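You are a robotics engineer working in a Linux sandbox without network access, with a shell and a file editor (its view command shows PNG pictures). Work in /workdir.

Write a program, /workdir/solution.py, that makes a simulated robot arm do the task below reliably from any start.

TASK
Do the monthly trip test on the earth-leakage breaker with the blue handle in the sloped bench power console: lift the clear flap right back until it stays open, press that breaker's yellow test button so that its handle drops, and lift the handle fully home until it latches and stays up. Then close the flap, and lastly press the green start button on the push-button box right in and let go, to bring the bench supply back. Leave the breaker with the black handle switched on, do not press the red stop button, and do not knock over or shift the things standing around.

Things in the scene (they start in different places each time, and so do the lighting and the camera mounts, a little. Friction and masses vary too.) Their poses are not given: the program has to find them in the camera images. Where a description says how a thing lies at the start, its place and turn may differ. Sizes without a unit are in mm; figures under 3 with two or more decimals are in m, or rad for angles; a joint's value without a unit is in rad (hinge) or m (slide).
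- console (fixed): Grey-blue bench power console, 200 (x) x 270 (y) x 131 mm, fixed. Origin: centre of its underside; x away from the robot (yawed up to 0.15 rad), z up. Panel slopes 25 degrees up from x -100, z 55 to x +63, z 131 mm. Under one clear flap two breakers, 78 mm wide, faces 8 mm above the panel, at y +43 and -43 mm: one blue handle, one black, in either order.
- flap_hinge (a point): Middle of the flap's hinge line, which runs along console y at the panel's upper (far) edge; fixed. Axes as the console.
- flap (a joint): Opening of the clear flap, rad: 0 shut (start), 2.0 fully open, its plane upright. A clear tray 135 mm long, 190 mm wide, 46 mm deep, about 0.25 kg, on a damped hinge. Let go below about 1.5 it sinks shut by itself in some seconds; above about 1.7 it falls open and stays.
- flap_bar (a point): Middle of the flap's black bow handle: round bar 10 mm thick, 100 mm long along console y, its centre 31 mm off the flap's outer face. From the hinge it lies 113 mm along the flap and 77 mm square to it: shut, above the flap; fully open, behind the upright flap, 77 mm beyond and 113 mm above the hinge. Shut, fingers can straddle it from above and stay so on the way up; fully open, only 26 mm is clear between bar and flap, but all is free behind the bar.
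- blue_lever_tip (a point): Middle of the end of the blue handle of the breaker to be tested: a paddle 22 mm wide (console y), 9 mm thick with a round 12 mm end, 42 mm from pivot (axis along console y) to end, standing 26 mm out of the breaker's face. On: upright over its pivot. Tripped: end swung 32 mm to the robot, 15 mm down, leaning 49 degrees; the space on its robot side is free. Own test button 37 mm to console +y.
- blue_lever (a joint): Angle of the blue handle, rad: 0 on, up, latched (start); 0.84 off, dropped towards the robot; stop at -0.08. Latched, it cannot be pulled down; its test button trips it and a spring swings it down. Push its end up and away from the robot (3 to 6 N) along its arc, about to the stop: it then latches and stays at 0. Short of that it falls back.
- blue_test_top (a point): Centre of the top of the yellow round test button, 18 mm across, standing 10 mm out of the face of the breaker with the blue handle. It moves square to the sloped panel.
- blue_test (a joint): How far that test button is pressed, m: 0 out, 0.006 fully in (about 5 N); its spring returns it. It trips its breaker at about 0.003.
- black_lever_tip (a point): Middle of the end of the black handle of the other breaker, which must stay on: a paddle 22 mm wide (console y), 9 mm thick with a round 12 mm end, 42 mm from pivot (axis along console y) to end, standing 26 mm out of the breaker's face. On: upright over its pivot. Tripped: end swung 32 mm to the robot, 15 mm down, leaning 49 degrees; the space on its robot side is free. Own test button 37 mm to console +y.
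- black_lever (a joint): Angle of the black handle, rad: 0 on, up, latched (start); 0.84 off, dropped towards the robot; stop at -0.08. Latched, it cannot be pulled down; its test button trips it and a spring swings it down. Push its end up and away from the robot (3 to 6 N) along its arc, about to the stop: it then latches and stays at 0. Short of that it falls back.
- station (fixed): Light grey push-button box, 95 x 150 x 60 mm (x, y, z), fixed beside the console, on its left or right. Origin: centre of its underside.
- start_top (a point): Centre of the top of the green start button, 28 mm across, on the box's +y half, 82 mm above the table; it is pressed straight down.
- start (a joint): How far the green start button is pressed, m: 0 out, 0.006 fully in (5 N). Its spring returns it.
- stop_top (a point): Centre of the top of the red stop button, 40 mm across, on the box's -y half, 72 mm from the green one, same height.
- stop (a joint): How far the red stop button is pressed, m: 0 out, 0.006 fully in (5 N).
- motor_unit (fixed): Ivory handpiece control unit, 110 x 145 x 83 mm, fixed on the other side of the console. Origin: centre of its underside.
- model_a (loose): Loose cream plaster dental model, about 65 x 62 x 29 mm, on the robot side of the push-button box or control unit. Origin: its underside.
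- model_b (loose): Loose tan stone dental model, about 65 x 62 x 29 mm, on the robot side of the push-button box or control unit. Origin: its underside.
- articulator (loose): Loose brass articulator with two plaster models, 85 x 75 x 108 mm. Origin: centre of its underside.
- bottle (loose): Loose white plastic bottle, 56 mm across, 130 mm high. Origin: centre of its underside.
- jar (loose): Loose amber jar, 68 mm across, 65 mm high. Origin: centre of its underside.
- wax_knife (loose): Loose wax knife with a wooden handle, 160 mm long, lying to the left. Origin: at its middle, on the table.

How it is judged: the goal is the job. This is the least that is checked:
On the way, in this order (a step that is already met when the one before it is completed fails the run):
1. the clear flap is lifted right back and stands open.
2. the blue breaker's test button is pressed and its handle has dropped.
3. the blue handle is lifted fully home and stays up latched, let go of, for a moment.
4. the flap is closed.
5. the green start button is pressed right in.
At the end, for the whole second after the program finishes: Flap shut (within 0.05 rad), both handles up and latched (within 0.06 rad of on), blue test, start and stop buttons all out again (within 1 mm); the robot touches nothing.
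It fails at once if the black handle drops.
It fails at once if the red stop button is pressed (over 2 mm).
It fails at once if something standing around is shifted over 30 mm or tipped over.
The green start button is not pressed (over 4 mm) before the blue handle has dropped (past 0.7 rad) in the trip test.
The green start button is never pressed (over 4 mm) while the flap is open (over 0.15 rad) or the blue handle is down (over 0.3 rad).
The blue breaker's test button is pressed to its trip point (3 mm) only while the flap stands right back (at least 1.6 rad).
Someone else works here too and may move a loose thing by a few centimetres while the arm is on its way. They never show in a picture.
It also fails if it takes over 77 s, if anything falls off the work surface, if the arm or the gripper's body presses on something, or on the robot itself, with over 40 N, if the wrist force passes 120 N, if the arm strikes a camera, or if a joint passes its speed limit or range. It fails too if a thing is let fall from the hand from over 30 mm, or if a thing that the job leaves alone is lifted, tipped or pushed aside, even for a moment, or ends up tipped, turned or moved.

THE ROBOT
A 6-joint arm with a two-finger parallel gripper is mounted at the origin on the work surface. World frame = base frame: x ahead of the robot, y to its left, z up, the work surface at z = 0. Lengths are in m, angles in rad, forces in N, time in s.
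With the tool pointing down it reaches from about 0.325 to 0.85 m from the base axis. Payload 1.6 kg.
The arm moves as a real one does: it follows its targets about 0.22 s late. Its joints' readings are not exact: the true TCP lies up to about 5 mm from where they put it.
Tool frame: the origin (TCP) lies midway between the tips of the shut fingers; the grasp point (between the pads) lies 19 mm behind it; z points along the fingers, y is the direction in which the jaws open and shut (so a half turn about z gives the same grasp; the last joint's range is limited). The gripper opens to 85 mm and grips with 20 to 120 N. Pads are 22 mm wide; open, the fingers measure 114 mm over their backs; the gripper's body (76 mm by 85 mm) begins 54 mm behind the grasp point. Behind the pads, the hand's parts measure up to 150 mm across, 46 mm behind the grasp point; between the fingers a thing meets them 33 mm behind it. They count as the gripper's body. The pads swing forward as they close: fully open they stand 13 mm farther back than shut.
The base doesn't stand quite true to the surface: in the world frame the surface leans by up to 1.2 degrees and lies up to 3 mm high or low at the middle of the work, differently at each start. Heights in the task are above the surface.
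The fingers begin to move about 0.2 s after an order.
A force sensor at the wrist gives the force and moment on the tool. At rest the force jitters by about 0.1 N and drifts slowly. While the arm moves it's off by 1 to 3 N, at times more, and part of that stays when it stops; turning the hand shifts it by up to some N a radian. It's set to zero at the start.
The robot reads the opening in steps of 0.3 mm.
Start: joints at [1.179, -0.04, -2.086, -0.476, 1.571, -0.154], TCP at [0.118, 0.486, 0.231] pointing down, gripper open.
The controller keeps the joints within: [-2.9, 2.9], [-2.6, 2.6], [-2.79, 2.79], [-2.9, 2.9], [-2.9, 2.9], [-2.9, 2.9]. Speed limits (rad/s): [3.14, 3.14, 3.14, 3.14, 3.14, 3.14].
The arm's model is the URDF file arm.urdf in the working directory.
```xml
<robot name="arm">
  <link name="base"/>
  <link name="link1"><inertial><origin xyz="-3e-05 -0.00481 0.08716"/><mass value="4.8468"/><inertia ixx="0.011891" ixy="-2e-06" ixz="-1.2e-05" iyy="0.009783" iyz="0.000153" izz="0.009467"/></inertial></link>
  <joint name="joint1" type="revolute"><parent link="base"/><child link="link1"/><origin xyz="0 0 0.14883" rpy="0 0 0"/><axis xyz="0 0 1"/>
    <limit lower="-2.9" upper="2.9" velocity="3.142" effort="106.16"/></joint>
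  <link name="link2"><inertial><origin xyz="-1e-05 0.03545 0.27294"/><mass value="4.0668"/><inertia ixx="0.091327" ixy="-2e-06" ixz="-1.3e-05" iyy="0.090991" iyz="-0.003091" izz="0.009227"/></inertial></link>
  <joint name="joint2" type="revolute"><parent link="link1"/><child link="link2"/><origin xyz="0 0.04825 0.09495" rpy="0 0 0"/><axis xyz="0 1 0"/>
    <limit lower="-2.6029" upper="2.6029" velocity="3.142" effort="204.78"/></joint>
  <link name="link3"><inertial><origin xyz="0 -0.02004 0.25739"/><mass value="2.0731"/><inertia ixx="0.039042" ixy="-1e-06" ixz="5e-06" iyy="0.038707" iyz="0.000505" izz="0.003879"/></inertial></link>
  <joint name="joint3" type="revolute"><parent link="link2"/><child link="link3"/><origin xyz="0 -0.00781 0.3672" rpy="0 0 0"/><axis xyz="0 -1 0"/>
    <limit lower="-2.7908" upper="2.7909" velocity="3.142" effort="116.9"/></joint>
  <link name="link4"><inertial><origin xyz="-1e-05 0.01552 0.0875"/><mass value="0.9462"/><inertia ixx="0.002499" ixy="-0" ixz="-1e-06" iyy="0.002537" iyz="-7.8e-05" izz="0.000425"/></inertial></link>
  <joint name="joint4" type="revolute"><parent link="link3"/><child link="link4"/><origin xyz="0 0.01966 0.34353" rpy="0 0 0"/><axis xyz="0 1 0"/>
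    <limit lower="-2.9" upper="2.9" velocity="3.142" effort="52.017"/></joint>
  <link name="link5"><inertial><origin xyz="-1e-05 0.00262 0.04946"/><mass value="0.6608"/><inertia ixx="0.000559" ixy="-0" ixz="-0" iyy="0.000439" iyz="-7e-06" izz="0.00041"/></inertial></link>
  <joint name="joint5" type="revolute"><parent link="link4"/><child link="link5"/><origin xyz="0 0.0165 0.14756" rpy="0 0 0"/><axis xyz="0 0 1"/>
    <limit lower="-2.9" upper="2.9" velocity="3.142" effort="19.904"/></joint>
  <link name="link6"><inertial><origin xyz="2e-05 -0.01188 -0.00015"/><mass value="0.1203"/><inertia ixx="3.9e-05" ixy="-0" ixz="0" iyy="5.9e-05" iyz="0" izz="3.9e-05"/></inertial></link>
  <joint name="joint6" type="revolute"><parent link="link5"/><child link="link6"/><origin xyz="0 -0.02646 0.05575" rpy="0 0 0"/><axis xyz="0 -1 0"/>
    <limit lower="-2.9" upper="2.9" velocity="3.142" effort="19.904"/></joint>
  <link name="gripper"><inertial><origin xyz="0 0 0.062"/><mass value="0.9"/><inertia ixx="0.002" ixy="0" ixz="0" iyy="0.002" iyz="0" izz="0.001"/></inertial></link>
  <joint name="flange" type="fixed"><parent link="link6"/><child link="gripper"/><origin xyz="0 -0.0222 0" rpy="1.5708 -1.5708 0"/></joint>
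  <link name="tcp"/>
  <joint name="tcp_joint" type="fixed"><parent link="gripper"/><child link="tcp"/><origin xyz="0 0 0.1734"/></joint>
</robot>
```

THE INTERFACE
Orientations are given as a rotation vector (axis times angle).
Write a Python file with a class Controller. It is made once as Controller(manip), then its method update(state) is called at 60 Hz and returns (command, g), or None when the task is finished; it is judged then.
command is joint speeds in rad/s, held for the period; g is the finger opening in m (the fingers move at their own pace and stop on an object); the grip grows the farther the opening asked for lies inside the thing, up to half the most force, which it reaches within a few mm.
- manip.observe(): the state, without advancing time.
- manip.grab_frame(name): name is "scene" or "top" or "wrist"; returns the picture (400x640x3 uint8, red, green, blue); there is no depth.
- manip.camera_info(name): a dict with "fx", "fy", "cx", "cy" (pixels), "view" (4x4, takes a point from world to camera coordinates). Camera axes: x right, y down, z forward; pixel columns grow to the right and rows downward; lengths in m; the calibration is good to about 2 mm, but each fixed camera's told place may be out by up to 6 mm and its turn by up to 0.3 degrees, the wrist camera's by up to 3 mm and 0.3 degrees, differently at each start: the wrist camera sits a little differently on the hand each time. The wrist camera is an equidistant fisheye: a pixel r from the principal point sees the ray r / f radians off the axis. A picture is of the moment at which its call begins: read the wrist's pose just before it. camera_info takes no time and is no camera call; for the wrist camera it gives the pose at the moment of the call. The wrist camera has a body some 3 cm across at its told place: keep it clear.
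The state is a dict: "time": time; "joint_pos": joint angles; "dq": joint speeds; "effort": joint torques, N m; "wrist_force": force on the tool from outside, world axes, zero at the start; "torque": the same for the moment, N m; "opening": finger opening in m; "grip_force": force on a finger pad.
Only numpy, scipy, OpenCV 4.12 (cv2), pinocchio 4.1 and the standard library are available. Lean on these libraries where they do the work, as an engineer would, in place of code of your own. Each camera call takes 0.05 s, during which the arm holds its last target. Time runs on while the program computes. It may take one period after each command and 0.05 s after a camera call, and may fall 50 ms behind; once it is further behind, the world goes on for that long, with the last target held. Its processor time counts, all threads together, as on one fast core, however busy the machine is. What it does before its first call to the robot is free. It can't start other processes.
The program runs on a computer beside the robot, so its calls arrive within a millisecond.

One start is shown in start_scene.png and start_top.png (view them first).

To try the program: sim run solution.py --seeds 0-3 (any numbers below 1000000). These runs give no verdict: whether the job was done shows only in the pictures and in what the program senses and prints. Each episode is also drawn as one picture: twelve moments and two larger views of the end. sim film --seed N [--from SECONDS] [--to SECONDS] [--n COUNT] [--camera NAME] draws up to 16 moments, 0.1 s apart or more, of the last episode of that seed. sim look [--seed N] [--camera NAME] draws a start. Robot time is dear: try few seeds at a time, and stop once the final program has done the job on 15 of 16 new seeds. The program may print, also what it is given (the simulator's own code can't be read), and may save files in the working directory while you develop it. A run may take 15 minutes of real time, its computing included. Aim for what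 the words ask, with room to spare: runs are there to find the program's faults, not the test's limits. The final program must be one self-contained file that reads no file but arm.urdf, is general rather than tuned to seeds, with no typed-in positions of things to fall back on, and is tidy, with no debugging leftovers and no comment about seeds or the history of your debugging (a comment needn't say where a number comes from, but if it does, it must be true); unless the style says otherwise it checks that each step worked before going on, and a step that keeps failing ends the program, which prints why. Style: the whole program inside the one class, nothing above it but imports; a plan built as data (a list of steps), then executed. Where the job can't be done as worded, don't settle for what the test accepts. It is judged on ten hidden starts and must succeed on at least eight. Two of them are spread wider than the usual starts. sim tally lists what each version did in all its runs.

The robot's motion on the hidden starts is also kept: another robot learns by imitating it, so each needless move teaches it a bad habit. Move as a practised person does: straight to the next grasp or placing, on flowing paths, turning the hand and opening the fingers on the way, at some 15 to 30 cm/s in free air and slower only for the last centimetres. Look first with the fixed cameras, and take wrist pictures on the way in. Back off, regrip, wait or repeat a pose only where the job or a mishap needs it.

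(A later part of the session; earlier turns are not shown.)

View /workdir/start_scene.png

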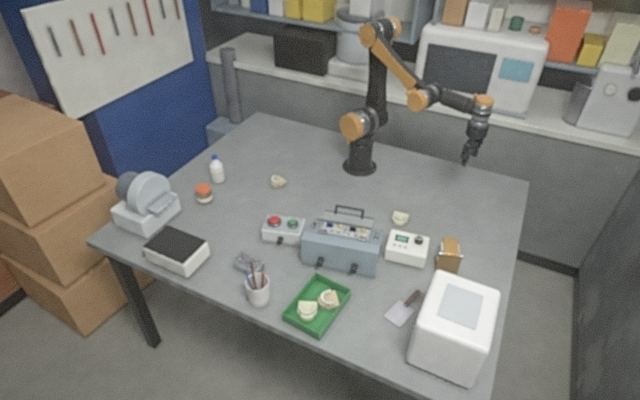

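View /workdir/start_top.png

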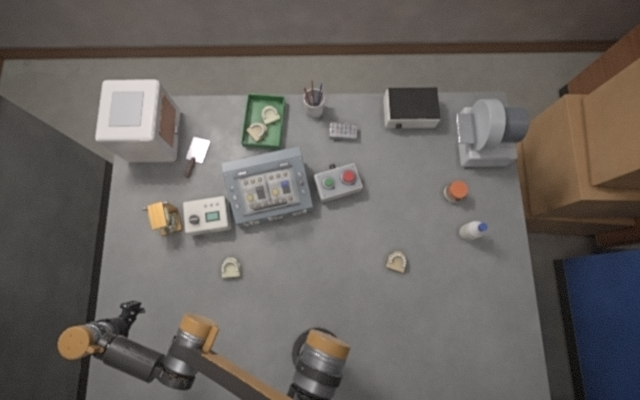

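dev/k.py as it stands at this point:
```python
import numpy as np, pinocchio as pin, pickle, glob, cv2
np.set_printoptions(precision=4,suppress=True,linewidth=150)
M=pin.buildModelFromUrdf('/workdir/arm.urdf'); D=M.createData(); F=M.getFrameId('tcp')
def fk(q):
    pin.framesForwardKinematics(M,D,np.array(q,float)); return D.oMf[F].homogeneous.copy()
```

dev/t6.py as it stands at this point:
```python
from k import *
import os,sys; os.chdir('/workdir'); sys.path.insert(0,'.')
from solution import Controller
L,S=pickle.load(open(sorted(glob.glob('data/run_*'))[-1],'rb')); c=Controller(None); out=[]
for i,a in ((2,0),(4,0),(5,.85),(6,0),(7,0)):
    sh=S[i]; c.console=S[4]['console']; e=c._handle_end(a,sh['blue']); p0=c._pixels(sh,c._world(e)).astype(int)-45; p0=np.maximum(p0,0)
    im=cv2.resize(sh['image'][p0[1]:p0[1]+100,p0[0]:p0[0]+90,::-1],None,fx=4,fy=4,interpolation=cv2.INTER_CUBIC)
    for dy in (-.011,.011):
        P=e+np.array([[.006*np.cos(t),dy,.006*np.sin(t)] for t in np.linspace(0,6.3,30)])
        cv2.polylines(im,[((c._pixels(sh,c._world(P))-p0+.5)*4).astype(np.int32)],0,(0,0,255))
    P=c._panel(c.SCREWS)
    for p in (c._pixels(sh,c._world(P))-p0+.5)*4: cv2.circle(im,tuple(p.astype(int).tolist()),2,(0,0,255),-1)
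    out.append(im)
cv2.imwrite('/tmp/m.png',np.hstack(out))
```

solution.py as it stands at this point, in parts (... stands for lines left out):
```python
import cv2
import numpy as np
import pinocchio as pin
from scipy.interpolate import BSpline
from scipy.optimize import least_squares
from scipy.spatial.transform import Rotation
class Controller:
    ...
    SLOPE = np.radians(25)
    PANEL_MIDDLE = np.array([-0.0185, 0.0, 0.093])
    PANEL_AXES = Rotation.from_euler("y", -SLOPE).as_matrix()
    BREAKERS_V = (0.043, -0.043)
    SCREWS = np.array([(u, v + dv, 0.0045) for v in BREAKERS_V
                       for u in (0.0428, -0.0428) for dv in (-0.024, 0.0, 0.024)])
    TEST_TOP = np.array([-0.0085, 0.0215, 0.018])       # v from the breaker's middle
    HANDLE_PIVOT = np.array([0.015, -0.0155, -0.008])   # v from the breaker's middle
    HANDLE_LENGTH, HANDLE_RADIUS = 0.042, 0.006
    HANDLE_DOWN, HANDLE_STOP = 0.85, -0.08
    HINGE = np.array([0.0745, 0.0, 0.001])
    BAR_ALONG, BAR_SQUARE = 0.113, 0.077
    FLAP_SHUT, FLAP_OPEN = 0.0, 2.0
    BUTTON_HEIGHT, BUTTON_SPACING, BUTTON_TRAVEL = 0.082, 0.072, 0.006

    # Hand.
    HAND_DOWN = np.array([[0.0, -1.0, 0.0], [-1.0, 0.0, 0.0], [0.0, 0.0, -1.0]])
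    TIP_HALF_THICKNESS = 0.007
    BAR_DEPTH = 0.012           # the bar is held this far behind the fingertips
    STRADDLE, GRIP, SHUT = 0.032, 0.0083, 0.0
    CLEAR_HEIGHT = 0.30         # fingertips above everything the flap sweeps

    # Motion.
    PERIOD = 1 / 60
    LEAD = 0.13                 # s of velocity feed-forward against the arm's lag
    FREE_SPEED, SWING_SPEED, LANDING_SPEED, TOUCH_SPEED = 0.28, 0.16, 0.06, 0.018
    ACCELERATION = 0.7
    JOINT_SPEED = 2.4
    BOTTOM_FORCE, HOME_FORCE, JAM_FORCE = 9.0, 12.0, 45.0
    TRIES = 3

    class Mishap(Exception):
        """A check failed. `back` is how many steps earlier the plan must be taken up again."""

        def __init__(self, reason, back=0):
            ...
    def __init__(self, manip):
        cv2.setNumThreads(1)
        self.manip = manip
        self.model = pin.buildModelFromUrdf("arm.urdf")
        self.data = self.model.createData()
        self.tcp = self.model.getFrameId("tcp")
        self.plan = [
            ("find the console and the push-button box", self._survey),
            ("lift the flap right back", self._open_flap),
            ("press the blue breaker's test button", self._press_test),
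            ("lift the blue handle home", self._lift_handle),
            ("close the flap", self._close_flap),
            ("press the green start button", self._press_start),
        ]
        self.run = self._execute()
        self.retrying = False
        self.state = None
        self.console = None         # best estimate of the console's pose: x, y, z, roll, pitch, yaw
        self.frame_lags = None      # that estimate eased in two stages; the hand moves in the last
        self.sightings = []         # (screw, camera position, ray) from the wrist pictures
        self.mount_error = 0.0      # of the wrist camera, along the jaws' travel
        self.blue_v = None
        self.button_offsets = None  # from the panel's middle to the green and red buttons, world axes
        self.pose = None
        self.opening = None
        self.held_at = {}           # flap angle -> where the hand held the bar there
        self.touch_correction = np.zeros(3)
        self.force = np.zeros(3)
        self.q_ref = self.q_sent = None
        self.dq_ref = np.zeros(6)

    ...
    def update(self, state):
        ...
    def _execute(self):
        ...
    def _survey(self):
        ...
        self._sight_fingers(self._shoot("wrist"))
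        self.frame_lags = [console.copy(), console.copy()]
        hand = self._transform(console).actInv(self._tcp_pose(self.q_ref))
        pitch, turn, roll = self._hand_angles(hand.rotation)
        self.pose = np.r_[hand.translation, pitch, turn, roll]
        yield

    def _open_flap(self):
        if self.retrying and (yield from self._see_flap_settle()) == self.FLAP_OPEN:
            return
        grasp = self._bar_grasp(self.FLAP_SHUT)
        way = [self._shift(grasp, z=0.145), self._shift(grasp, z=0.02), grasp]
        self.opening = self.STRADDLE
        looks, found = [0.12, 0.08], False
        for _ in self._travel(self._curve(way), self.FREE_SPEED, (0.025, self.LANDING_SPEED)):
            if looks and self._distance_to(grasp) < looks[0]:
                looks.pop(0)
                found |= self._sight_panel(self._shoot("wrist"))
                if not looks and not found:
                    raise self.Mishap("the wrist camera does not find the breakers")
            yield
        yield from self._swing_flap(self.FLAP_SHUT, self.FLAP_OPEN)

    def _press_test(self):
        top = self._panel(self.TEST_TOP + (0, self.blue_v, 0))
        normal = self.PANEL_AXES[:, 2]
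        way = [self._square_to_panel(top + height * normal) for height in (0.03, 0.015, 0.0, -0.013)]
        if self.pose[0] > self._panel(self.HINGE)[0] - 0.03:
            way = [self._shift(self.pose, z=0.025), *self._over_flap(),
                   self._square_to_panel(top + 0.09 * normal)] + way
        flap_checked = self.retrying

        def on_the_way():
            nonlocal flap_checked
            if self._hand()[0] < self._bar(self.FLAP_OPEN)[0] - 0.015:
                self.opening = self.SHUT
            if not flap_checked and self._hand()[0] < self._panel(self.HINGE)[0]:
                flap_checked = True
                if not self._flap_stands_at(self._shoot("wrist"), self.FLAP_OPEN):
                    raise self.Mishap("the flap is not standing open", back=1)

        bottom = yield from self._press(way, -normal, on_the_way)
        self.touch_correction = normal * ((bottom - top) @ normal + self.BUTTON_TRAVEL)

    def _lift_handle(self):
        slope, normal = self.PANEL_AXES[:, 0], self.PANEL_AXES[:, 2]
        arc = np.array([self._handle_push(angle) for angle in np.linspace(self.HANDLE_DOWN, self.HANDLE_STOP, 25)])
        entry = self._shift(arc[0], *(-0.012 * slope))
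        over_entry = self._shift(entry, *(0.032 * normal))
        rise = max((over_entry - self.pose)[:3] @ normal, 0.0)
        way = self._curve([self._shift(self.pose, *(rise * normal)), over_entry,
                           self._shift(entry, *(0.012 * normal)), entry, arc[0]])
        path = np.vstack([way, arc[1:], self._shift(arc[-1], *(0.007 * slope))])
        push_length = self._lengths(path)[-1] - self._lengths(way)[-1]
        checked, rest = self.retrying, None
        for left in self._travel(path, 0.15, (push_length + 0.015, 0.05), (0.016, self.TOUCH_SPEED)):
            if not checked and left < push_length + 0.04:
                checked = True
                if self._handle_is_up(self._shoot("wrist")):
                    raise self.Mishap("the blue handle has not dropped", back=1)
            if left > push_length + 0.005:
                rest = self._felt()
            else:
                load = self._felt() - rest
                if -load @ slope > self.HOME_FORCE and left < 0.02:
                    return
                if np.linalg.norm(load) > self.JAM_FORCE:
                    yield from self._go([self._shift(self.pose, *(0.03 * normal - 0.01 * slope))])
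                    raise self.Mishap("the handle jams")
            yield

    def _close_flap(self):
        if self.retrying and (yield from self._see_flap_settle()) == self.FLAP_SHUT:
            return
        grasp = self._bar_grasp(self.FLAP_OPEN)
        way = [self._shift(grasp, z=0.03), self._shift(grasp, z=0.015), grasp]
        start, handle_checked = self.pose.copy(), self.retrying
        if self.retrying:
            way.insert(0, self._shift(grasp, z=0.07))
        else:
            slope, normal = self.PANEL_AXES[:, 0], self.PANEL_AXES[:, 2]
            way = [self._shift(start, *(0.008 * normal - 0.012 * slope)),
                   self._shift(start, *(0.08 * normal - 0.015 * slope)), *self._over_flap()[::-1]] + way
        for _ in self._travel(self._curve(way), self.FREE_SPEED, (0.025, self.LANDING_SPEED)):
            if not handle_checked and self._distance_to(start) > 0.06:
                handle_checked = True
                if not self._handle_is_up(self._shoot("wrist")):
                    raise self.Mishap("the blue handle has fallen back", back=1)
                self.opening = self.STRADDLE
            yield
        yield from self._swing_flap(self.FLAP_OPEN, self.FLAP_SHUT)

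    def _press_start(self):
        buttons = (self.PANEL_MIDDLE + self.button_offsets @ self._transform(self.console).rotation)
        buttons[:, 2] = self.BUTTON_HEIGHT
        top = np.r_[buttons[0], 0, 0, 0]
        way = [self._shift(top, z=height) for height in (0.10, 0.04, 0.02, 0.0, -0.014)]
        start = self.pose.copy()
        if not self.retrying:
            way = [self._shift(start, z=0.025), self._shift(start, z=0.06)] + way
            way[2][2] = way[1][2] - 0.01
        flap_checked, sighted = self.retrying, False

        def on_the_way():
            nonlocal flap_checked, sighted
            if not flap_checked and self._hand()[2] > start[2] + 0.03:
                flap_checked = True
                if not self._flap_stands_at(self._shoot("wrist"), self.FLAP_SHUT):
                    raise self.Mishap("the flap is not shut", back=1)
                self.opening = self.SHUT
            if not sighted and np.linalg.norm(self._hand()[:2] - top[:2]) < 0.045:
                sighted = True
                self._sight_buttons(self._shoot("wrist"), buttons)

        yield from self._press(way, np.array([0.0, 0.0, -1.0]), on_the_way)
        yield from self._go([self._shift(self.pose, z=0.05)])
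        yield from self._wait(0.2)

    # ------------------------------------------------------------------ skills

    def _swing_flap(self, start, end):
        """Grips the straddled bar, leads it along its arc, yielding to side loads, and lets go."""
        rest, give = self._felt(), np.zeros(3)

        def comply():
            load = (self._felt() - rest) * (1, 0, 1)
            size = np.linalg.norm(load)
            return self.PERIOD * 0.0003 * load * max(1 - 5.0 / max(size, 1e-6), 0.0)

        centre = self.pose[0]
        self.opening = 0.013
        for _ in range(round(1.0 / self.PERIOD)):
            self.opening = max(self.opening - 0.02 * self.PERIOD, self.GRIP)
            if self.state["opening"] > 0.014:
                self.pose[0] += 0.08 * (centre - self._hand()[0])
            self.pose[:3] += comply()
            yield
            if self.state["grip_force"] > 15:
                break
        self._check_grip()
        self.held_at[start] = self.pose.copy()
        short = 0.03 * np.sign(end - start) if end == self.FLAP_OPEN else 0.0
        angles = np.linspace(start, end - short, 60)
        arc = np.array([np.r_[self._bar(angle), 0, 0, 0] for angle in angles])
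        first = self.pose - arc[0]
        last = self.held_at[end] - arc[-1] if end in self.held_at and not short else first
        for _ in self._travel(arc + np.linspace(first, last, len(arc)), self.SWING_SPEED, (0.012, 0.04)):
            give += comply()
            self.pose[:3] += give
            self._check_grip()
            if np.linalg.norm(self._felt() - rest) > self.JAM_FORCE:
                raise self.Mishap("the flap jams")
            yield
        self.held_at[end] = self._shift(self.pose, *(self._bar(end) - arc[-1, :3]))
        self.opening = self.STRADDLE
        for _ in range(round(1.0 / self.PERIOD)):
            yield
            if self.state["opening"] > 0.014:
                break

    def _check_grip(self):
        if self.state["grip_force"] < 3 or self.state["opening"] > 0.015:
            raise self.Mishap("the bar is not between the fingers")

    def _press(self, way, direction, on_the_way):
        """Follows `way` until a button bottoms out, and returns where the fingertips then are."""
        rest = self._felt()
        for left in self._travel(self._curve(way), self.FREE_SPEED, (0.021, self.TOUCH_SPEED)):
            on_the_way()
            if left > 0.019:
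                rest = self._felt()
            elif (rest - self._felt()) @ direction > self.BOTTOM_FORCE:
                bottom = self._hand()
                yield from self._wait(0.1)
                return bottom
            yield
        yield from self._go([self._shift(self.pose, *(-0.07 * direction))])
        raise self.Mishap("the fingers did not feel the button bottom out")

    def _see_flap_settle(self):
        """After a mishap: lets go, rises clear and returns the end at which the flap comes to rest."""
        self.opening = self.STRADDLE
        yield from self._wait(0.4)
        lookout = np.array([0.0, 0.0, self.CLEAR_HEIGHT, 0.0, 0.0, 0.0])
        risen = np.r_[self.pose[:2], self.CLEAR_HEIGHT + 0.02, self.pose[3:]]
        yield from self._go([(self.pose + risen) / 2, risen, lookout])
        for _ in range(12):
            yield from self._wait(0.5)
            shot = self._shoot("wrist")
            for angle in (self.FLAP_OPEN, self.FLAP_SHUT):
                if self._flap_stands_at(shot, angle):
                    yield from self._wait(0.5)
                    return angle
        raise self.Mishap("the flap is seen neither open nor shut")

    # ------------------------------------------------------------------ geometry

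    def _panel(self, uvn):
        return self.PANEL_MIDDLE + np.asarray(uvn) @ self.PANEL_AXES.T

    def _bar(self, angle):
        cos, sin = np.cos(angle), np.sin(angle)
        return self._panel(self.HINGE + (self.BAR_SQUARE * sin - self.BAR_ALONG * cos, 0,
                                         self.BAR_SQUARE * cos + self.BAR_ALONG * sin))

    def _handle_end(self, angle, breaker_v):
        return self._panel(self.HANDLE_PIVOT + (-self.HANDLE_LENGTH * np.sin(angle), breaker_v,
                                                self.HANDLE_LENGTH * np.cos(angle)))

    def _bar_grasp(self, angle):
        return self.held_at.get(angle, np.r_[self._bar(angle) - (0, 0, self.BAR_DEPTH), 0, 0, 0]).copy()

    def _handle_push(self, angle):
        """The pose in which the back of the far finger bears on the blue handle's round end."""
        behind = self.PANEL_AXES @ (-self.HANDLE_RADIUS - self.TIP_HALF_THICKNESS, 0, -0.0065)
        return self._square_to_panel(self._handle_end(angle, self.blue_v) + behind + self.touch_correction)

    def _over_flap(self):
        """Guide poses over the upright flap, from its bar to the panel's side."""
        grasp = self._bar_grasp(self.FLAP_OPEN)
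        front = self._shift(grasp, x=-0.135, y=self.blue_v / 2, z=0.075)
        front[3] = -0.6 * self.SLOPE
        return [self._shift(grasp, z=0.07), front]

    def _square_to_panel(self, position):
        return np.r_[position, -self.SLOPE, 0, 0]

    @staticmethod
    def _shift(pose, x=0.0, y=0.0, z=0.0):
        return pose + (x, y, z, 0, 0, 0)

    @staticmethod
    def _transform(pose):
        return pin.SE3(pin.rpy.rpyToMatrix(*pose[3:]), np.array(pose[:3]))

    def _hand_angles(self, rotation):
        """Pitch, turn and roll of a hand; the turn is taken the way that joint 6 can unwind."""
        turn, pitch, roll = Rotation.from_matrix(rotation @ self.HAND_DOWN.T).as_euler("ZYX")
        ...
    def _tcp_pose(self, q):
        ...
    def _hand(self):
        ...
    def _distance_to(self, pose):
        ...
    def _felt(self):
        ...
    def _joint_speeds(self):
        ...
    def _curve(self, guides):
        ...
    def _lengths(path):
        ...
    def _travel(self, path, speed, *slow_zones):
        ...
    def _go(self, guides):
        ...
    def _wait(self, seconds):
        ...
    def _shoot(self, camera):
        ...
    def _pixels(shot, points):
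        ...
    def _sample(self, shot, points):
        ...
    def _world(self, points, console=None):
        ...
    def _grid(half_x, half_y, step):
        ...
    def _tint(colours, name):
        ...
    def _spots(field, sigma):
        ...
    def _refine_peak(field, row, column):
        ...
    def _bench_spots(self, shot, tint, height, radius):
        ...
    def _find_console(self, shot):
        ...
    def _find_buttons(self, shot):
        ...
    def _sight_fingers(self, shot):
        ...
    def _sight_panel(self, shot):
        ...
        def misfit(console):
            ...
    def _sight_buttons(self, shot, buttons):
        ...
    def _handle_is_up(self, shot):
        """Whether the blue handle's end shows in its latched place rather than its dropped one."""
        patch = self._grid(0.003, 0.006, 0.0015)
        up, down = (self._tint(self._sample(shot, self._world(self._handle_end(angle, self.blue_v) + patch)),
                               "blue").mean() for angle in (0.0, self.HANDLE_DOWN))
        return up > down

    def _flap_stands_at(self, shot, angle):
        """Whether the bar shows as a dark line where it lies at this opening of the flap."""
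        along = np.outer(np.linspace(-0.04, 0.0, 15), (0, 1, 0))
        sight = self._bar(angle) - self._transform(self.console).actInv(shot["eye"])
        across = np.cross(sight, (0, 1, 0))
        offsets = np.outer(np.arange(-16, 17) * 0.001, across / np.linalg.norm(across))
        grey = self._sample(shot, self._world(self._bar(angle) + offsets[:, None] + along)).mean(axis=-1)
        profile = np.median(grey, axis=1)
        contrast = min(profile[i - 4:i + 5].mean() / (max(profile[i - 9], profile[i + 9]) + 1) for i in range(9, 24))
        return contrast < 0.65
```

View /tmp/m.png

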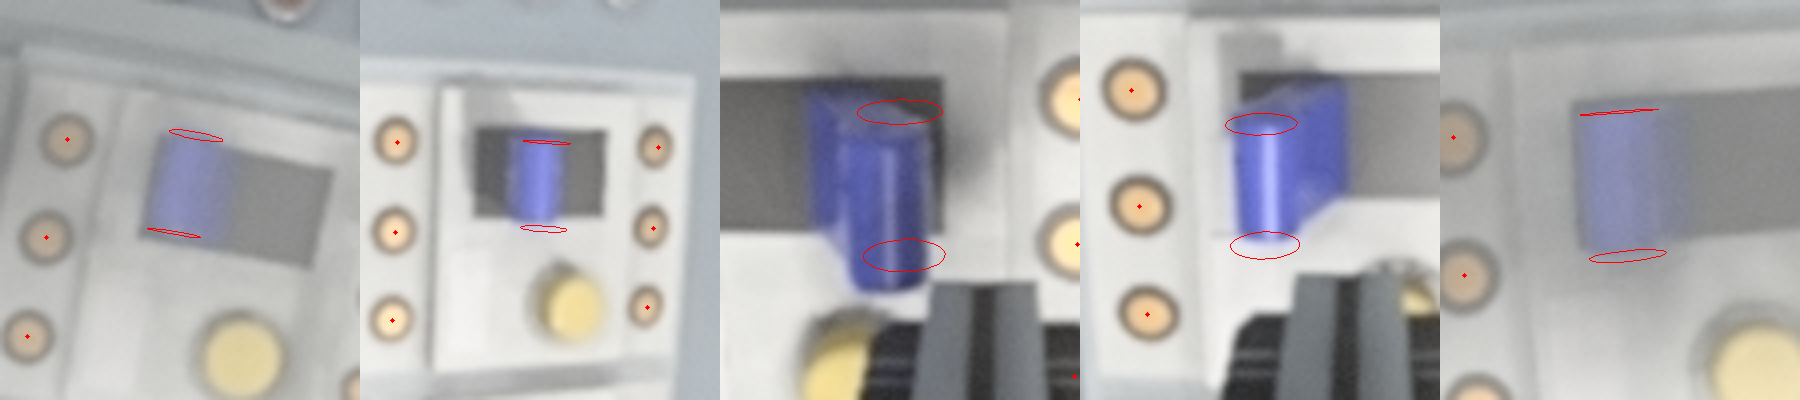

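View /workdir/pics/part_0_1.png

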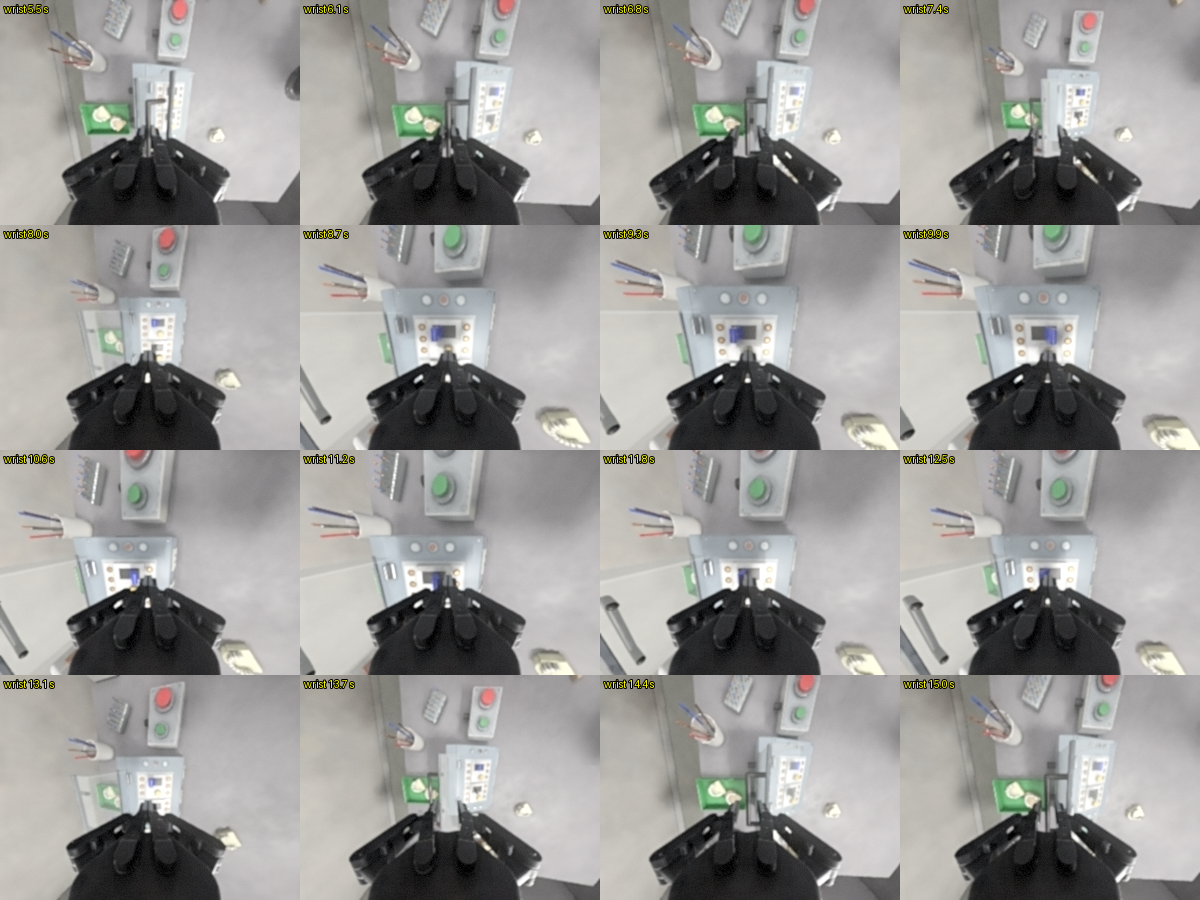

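```bash
cd /workdir; python - <<'E'
import re
s=open('solution.py').read()
def R(a,b):
    global s
    assert s.count(a)==1,a
    s=s.replace(a,b)
def BLOCK(a,b,new):
    global s
    i=s.index(a); j=s.index(b,i); s=s[:i]+new+s[j:]
R("""    HANDLE_PIVOT = np.array([0.015, -0.0155, -0.008])   # v from the breaker's middle
    HANDLE_LENGTH, HANDLE_RADIUS = 0.042, 0.006
    HANDLE_DOWN, HANDLE_STOP = 0.85, -0.08
""","""    HANDLE_END = np.array([0.015, -0.0155, 0.032])      # when on; v from the breaker's middle
    HANDLE_LENGTH, HANDLE_DOWN, HANDLE_STOP = 0.042, 0.85, -0.08
""")
R("BAR_ALONG, BAR_SQUARE = 0.113, 0.077","BAR_ALONG, BAR_SQUARE, BAR_RADIUS = 0.113, 0.077, 0.005")
R("""    TIP_HALF_THICKNESS = 0.007
    BAR_DEPTH = 0.012           # the bar is held this far behind the fingertips
""","""    PUSH_OFFSET = np.array([-0.015, 0.0, -0.007])       # fingertips from the handle's end, pushing it
    BAR_DEPTH = 0.014           # the bar is taken this far behind the fingertips
""")
R("FREE_SPEED, SWING_SPEED, LANDING_SPEED, TOUCH_SPEED = 0.28, 0.16, 0.06, 0.018","FREE_SPEED, CLOSE_SPEED, SWING_SPEED, LANDING_SPEED, TOUCH_SPEED = 0.28, 0.23, 0.16, 0.06, 0.018")
R("9.0, 12.0, 45.0","9.0, 11.0, 45.0")
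R("""        self.held_at = {}           # flap angle -> where the hand held the bar there
""","""        self.open_grasp = None      # where the hand let go of the open flap's bar
""")
BLOCK("    def _open_flap(","    # ------------------------------------------------------------------ geometry",'''    def _open_flap(self):
        if self.retrying and (yield from self._see_flap_settle()) == self.FLAP_OPEN:
            return
        grasp = self._bar_grasp(self.FLAP_SHUT)
        way = [self._shift(grasp, z=0.15), self._shift(grasp, z=0.02), grasp]
        self.opening = self.STRADDLE
        looks, found = [0.12, 0.08], False
        for _ in self._travel(self._curve(way), self.FREE_SPEED, (0.025, self.LANDING_SPEED)):
            if looks and self._distance_to(grasp) < looks[0]:
                looks.pop(0)
                found |= self._sight_panel(self._shoot("wrist"))
                if not looks and not found:
                    raise self.Mishap("the wrist camera does not find the breakers")
            yield
        yield from self._grip_bar()

        # The flap covers the last hair of its way by its own weight. Early in the lift the round
        # bar rolls towards the fingertips, so the hand rises by that much more.
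        angles = np.linspace(self.FLAP_SHUT, self.FLAP_OPEN - 0.03, 60)
        arc = self._bar_arc(angles)
        arc[:, 2] += self.BAR_RADIUS * 0.8 * np.tanh(angles / 0.8)
        yield from self._lead_bar(arc)
        self.open_grasp = self._shift(self.pose, *(self._bar(self.FLAP_OPEN) - self._bar(angles[-1])))
        yield from self._release_bar()

    def _press_test(self):
        top = self._panel(self.TEST_TOP + (0, self.blue_v, 0))
        normal = self.PANEL_AXES[:, 2]
        way = [self._facing_panel(top + height * normal) for height in (0.015, 0.0, -0.013)]
        hinge_x = self._panel(self.HINGE)[0]
        checked = self.pose[0] < hinge_x - 0.06
        if not checked:
            way = [*self._over_flap(), self._facing_panel(top + 0.07 * normal), *way]

        def on_the_way():
            nonlocal checked
            if not checked and self._hand()[0] < hinge_x:
                checked = True
                shot = self._shoot("wrist")
                if not self._flap_stands_at(shot, self.FLAP_OPEN):
                    raise self.Mishap("the flap is not standing open", back=1)
                self._handle_is_up(shot)
                self.opening = self.SHUT

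        bottom = yield from self._press(way, -normal, self.CLOSE_SPEED, on_the_way)
        self.touch_correction = normal * ((bottom - top) @ normal + self.BUTTON_TRAVEL)

    def _lift_handle(self):
        slope, normal = self.PANEL_AXES[:, 0], self.PANEL_AXES[:, 2]
        arc = np.array([self._handle_push(angle) for angle in np.linspace(self.HANDLE_DOWN, self.HANDLE_STOP, 25)])
        behind = self._shift(arc[0], *(-0.016 * slope))
        to_behind = (behind - self.pose)[:3]
        if self.retrying:
            way = [self._shift(behind, *(0.035 * normal)), behind]
        else:
            way = [self._shift(self.pose, *(to_behind @ normal * normal)), self._shift(behind, y=-to_behind[1]), behind]
        push = np.vstack([arc, self._shift(arc[-1], *(0.007 * slope))])
        push_length = self._lengths(push)[-1]
        path = self._smooth(np.vstack([self._curve([*way, arc[0]]), push[1:]]))
        checked, rest = self.retrying, self._felt()
        for left in self._travel(path, self.SWING_SPEED, (push_length + 0.008, 0.05), (0.014, self.TOUCH_SPEED)):
            if not checked and left < push_length + 0.04:
                checked = True
                if self._handle_is_up(self._shoot("wrist")):
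                    raise self.Mishap("the blue handle has not dropped", back=1)
            load = self._felt() - rest
            if left > push_length + 0.008:
                rest = self._felt()
            elif left < 0.02 and -load @ slope > self.HOME_FORCE:
                yield from self._ease_off(slope)
                return
            elif np.linalg.norm(load) > self.JAM_FORCE:
                yield from self._go([self._shift(self.pose, *(0.05 * normal - 0.015 * slope))])
                raise self.Mishap("the handle jams")
            yield

    def _close_flap(self):
        if self.retrying and (yield from self._see_flap_settle()) == self.FLAP_SHUT:
            return
        grasp = self._bar_grasp(self.FLAP_OPEN)
        start, checked = self.pose.copy(), self.retrying
        way = [*self._over_flap()[::-1], self._shift(grasp, z=0.015), grasp]
        if self.retrying:
            way = way[1:]
        else:
            slope, normal = self.PANEL_AXES[:, 0], self.PANEL_AXES[:, 2]
            way = [self._shift(start, *(0.012 * normal - 0.012 * slope)),
                   self._shift(start, *(0.07 * normal - 0.012 * slope)), *way]
        for _ in self._travel(self._curve(way), self.CLOSE_SPEED, (0.025, self.LANDING_SPEED)):
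            if not checked and self._distance_to(start) > 0.07:
                checked = True
                if not self._handle_is_up(self._shoot("wrist")):
                    raise self.Mishap("the blue handle has fallen back", back=1)
                self.opening = self.STRADDLE
            yield
        yield from self._grip_bar()
        yield from self._lead_bar(self._bar_arc(np.linspace(self.FLAP_OPEN, self.FLAP_SHUT, 60)))
        yield from self._release_bar()

    def _press_start(self):
        buttons = self.PANEL_MIDDLE + self.button_offsets @ self._transform(self.console).rotation
        buttons[:, 2] = self.BUTTON_HEIGHT
        top, start = np.r_[buttons[0], 0, 0, 0], self.pose.copy()
        way = [self._shift(top, z=height) for height in (0.02, 0.0, -0.016)]
        checked, sighted = self.retrying, False
        if not self.retrying:
            way = [self._shift(start, z=0.085), self._shift(top, z=0.14), *way]

        def on_the_way():
            nonlocal checked, sighted
            if not checked and self._hand()[2] > start[2] + 0.035:
                checked = True
                if not self._flap_stands_at(self._shoot("wrist"), self.FLAP_SHUT):
                    raise self.Mishap("the flap is not shut", back=1)
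                self.opening = self.SHUT
            if not sighted and np.linalg.norm(self._hand()[:2] - top[:2]) < 0.045:
                sighted = True
                self._sight_buttons(self._shoot("wrist"), buttons)

        yield from self._press(way, np.array([0.0, 0.0, -1.0]), self.FREE_SPEED, on_the_way)
        yield from self._go([self._shift(self.pose, z=0.05)])
        yield from self._wait(0.2)

    # ------------------------------------------------------------------ skills

    def _give(self, rest):
        """How far the hand yields in one period to the load on it."""
        load = self._felt() - rest
        return self.PERIOD * 0.0003 * load * max(1 - 5.0 / (np.linalg.norm(load) + 1e-6), 0.0)

    def _grip_bar(self):
        """Closes gently on the straddled bar, letting it centre the hand."""
        rest, centre = self._felt(), self.pose[0]
        self.opening = 0.013
        for _ in range(round(1.0 / self.PERIOD)):
            self.opening = max(self.opening - 0.02 * self.PERIOD, self.GRIP)
            if self.state["opening"] > 0.014:
                self.pose[0] += 0.08 * (centre - self._hand()[0])
            self.pose[:3] += self._give(rest)
            yield
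            if self.state["grip_force"] > 15 and self.state["opening"] < 0.015:
                self.rest_force = rest
                return
        raise self.Mishap("the bar is not between the fingers")

    def _lead_bar(self, arc):
        """Leads the gripped bar along an arc, yielding to side loads, until the arc or the flap ends."""
        given = np.zeros(3)
        heading = (arc[-1] - arc[-2])[:3] / np.linalg.norm((arc[-1] - arc[-2])[:3])
        for left in self._travel(arc, self.SWING_SPEED, (0.012, 0.04)):
            given += self._give(self.rest_force)
            self.pose[:3] += given
            load = self._felt() - self.rest_force
            if self.state["grip_force"] < 3:
                raise self.Mishap("the bar has slipped out")
            if left < 0.01 and -load @ heading > self.BOTTOM_FORCE:
                return
            if np.linalg.norm(load) > self.JAM_FORCE:
                raise self.Mishap("the flap jams")
            yield

    def _release_bar(self):
        self.opening = self.STRADDLE
        for _ in range(round(1.0 / self.PERIOD)):
            self.pose[:3] += self._give(self.rest_force)
            yield
            if self.state["opening"] > 0.012:
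                return
        raise self.Mishap("the fingers do not open")

    def _press(self, way, direction, speed, on_the_way):
        """Follows `way` until a button bottoms out, and returns where the fingertips then are."""
        slow = np.linalg.norm((way[-1] - way[-2])[:3]) + 0.008
        rest, touch = self._felt(), self._hand()
        for left in self._travel(self._curve(way), speed, (slow, self.TOUCH_SPEED)):
            on_the_way()
            if left > slow - 0.002:
                rest = self._felt()
            load = (rest - self._felt()) @ direction
            if load < 1.0:
                touch = self._hand()
            elif load > self.BOTTOM_FORCE:
                bottom = self._hand()
                yield from self._ease_off(direction)
                if (bottom - touch) @ direction > 0.4 * self.BUTTON_TRAVEL:
                    return bottom
                break
            yield
        yield from self._go([self._shift(self.pose, *(-0.09 * direction))])
        raise self.Mishap("the fingers did not feel the button go in and bottom out")

    def _ease_off(self, direction):
        """Takes back the distance by which the command has run ahead of the stopped hand."""
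        for _ in range(7):
            self.pose[:3] -= direction * self.TOUCH_SPEED * self.PERIOD
            yield

    def _see_flap_settle(self):
        """After a mishap: lets go, rises clear and returns the end at which the flap comes to rest."""
        self.opening = self.STRADDLE
        yield from self._wait(0.4)
        lookout = np.array([0.0, 0.0, self.CLEAR_HEIGHT, 0.0, 0.0, 0.0])
        risen = np.r_[self.pose[:2], self.CLEAR_HEIGHT + 0.02, self.pose[3:]]
        yield from self._go([(self.pose + risen) / 2, risen, lookout])
        for _ in range(12):
            yield from self._wait(0.5)
            shot = self._shoot("wrist")
            for angle in (self.FLAP_SHUT, self.FLAP_OPEN):
                if self._flap_stands_at(shot, angle):
                    yield from self._wait(0.5)
                    return angle
        raise self.Mishap("the flap is seen neither open nor shut")

''')
BLOCK("    def _handle_end(","    @staticmethod\n    def _shift",'''    def _bar_arc(self, angles):
        """Hand poses that carry the bar through these angles, from the present pose on."""
        return np.array([self._shift(self.pose, *(self._bar(angle) - self._bar(angles[0]))) for angle in angles])

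    def _bar_grasp(self, angle):
        if angle == self.FLAP_OPEN and self.open_grasp is not None:
            return self.open_grasp
        return np.r_[self._bar(angle) - (0, 0, self.BAR_DEPTH), 0, 0, 0]

    def _handle_end(self, angle, breaker_v):
        swing = self.HANDLE_LENGTH * np.array([-np.sin(angle), 0, np.cos(angle) - 1])
        return self._panel(self.HANDLE_END + (0, breaker_v, 0)) + swing

    def _handle_push(self, angle):
        """The pose in which the back of the far finger bears on the blue handle's end."""
        return self._facing_panel(self._handle_end(angle, self.blue_v) + self.PANEL_AXES @ self.PUSH_OFFSET
                                  + self.touch_correction)

    def _over_flap(self):
        """Guide poses over the upright flap, from its bar to the panel's side."""
        grasp = self._bar_grasp(self.FLAP_OPEN)
        front = self._shift(grasp, x=-0.13, y=self.blue_v / 2, z=0.07)
        front[3] = 0.5 * self._facing_panel(front[:3])[3]
        return [self._shift(grasp, z=0.09), front]

    def _facing_panel(self, position):
        """Square to the panel, or more upright where that would fold the elbow too far."""
        lean = np.interp(np.hypot(*self.console[:2]), (0.47, 0.51), (0.5 * self.SLOPE, self.SLOPE))
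        return np.r_[position, -lean, 0, 0]

''')
R("""        self.force = np.zeros(3)
""","""        self.force = np.zeros(3)
        self.rest_force = None      # the wrist's reading just before the bar was gripped
""")
R("self._smooth(np.vstack([self._curve([*way, arc[0]]), push[1:]]))","np.vstack([self._curve([*way, arc[0]]), push[1:]])")
R("""        return up > down""","""        if max(up, down) < 0.12:
            raise self.Mishap("the wrist camera does not see the blue handle")
        return up > down""")
R("""        contrast = min(profile[i - 4:i + 5].mean() / (max(profile[i - 9], profile[i + 9]) + 1) for i in range(9, 24))
        return contrast < 0.65""","""        return any(profile[i - 3:i + 4].mean() < max(0.68 * profile[[i - 9, i + 9]].max(), 50) for i in range(9, 24))""")
open('solution.py','w').write(s)
E
cat > dev/dry.py <<'E'
from k import *
import os,sys; os.chdir('/workdir'); sys.path.insert(0,'.')
from solution import Controller
import io,contextlib
class C(Controller):
    def _shoot(s,c): return None
    def _find_console(s,x): s.blue_v=s.B; return s.K.copy()
    def _find_buttons(s,x): return np.array([[-.03,s.G,.082],[-.03,s.G-.072,.082]])
    def _sight_fingers(s,x): pass
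    def _sight_panel(s,x): return True
    def _sight_buttons(s,*x): pass
    def _flap_stands_at(s,*x): return True
    def _handle_is_up(s,x): return s.idx()!=3
    def idx(s): return s.run.gi_frame.f_locals['index']
def go(K,B,G):
    c=C(None); c.K=np.array([K[0],K[1],0,0,0,K[2]]); c.B=B; c.G=G; q=np.array([1.179,-.04,-2.086,-.476,1.571,-.154]); a=q.copy(); b=q.copy(); op=.085; L=[]; F=np.zeros(3); gs=[.085]*12
    while True:
        r=c.update(dict(time=len(L)/60,joint_pos=b,wrist_force=F,opening=op,grip_force=25*(op<.01)))
        if r is None: break
        q=q+r[0]/60; a=a+(q-a)*.145; d=(a-b)*.145; b=b+d; gs.append(r[1]); op+=np.clip(gs[-12]-op,-.0024,.0024); c.state['joint_pos']=b; h=c._hand(); i=c.idx(); F=np.zeros(3); Rz=c._transform(c.K).rotation
        for st,top,n in ((2,c._panel(c.TEST_TOP+(0,B,0)),c.PANEL_AXES[:,2]),(5,np.array([-.03,G,.082]),np.array([0,0,1.]))):
            e=(top-h)@n
            if i==st and e>0 and np.linalg.norm(top-h)<.02: F=Rz@n*(e*800+max(e-.006,0)*1e4)
        if i==3: F=-Rz@c.PANEL_AXES[:,0]*max((h-c._handle_push(-.08)[:3])@c.PANEL_AXES[:,0],0)*1e4
        L.append((i,b.copy(),d*60,h,Rz.T@fk(b)[:3,:3],op,r[0]))
    return c,L
if __name__=='__main__':
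  for K in [(.57,0,0),(.47,0,0),(.49,0,.5),(.51,0,0),(.7,0,0),(.68,-.2,-.6),(.5,.2,.7),(.5,-.2,-.7),(.66,.2,-.2)]:
    with contextlib.redirect_stdout(io.StringIO()) as o: c,L=go(K,.043,.28)
    Q=np.array([l[1] for l in L]); hx,_,hz=c._panel(c.HINGE); cl=9; 
    for i,q,dq,h,Rm,op,_ in L:
        if i in (2,3,4) and op>.02 or i in(2,3,4) and h[0]<.03 and h[2]<.2 and Rm[0,2]>.1 or (i in (2,4) and h[2]>.265):
            w=op/2
            for y,z in [(w+.007,0),(w+.0145,.017),(w+.016,.04),(.068,.065),(.075,.08),(.043,.2)]:
                for sg in (1,-1):
                    p=h+Rm@(0,sg*y,-z); cl=min(cl,np.hypot(max(hx-p[0],p[0]-hx-.046,0),max(p[2]-hz-.135,0))) if (h[0]<.1) else cl
    print(K,round(len(L)/60,1),'fail' in o.getvalue(),Q.min(0).round(2),Q.max(0).round(2),'v',abs(np.array([l[2] for l in L])).max().round(2),'cmd',abs(np.array([l[6] for l in L])).max().round(2),'clear',round(cl*1000))
  c,L=go((.57,0,0),.043,.28); H=np.array([l[3] for l in L]); im=np.full((900,1800,3),255,np.uint8)
  f=lambda x,z,o=500:np.c_[o+x*2500,900-z*2500].astype(np.int32)
  cv2.polylines(im,[f(H[:,0],H[:,2]),f(H[:,1],H[:,2]+0,1080)],0,(0,0,200))
  cv2.polylines(im,[f(np.array([hx,hx,hx+.046,hx+.046]),np.array([hz,hz+.135,hz+.135,hz])),f(np.array([-.1,-.1,.063,.1]),np.array([0,.055,.131,.131]))],0,(0,0,0))
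  v=np.linalg.norm(np.diff(H,axis=0),axis=1)*60; cv2.polylines(im,[np.c_[np.arange(len(v))*1.3,890-v*500].astype(np.int32)],0,(200,0,0)); cv2.imwrite('/tmp/m.png',im)
E
cd dev; python dry.py
```

View /tmp/m.png

```text
(0.57, 0, 0) 21.4 False [-0.16 -0.43 -2.53 -1.96  1.57 -0.15] [ 1.18  0.57 -1.35 -0.19  1.62  1.92] v 1.66 cmd 2.38 clear 37
(0.47, 0, 0) 21.1 False [-0.2  -0.62 -2.74 -1.58  1.57 -0.15] [ 1.18  0.36 -1.7  -0.2   1.6   1.99] v 1.38 cmd 1.88 clear 16
(0.49, 0, 0.5) 21.3 False [-0.33 -0.6  -2.74 -1.69  1.57 -0.15] [ 1.18  0.29 -1.67 -0.21  1.81  1.49] v 1.52 cmd 1.91 clear 26
(0.51, 0, 0) 21.2 False [-0.18 -0.53 -2.71 -2.16  1.57 -0.15] [ 1.18  0.59 -1.57 -0.25  1.63  1.96] v 1.96 cmd 2.4 clear 37
(0.7, 0, 0) 21.6 False [-0.13 -0.28 -2.23 -1.66  1.57 -0.15] [ 1.18  0.85 -0.67  0.07  1.61  1.86] v 1.76 cmd 2.05 clear 37
(0.68, -0.2, -0.6) 22.1 False [-0.43 -0.41 -2.31 -1.56  1.42 -0.15] [ 1.18  0.97 -0.64  0.08  1.57  2.14] v 1.7 cmd 1.98 clear 37
(0.5, 0.2, 0.7) 20.8 False [ 0.12 -0.33 -2.67 -1.99  1.57 -0.15] [ 1.18  0.51 -1.49 -0.23  1.81  1.64] v 1.77 cmd 2.4 clear 37
(0.5, -0.2, -0.7) 21.7 False [-0.56 -0.67 -2.55 -1.94  1.41 -0.15] [ 1.18  0.62 -1.49 -0.17  1.57  2.21] v 1.66 cmd 2.38 clear 37
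(0.66, 0.2, -0.2) 21.1 False [ 0.12 -0.12 -2.12 -1.5   1.34 -0.15] [ 1.18  1.03 -0.83 -0.    1.57  2.29] v 1.41 cmd 1.72 clear 37
0.0 s, done: find the console and the push-button box
6.5 s, done: lift the flap right back
9.6 s, done: press the blue breaker's test button
11.9 s, done: lift the blue handle home
17.4 s, done: close the flap
21.4 s, done: press the green start button
```

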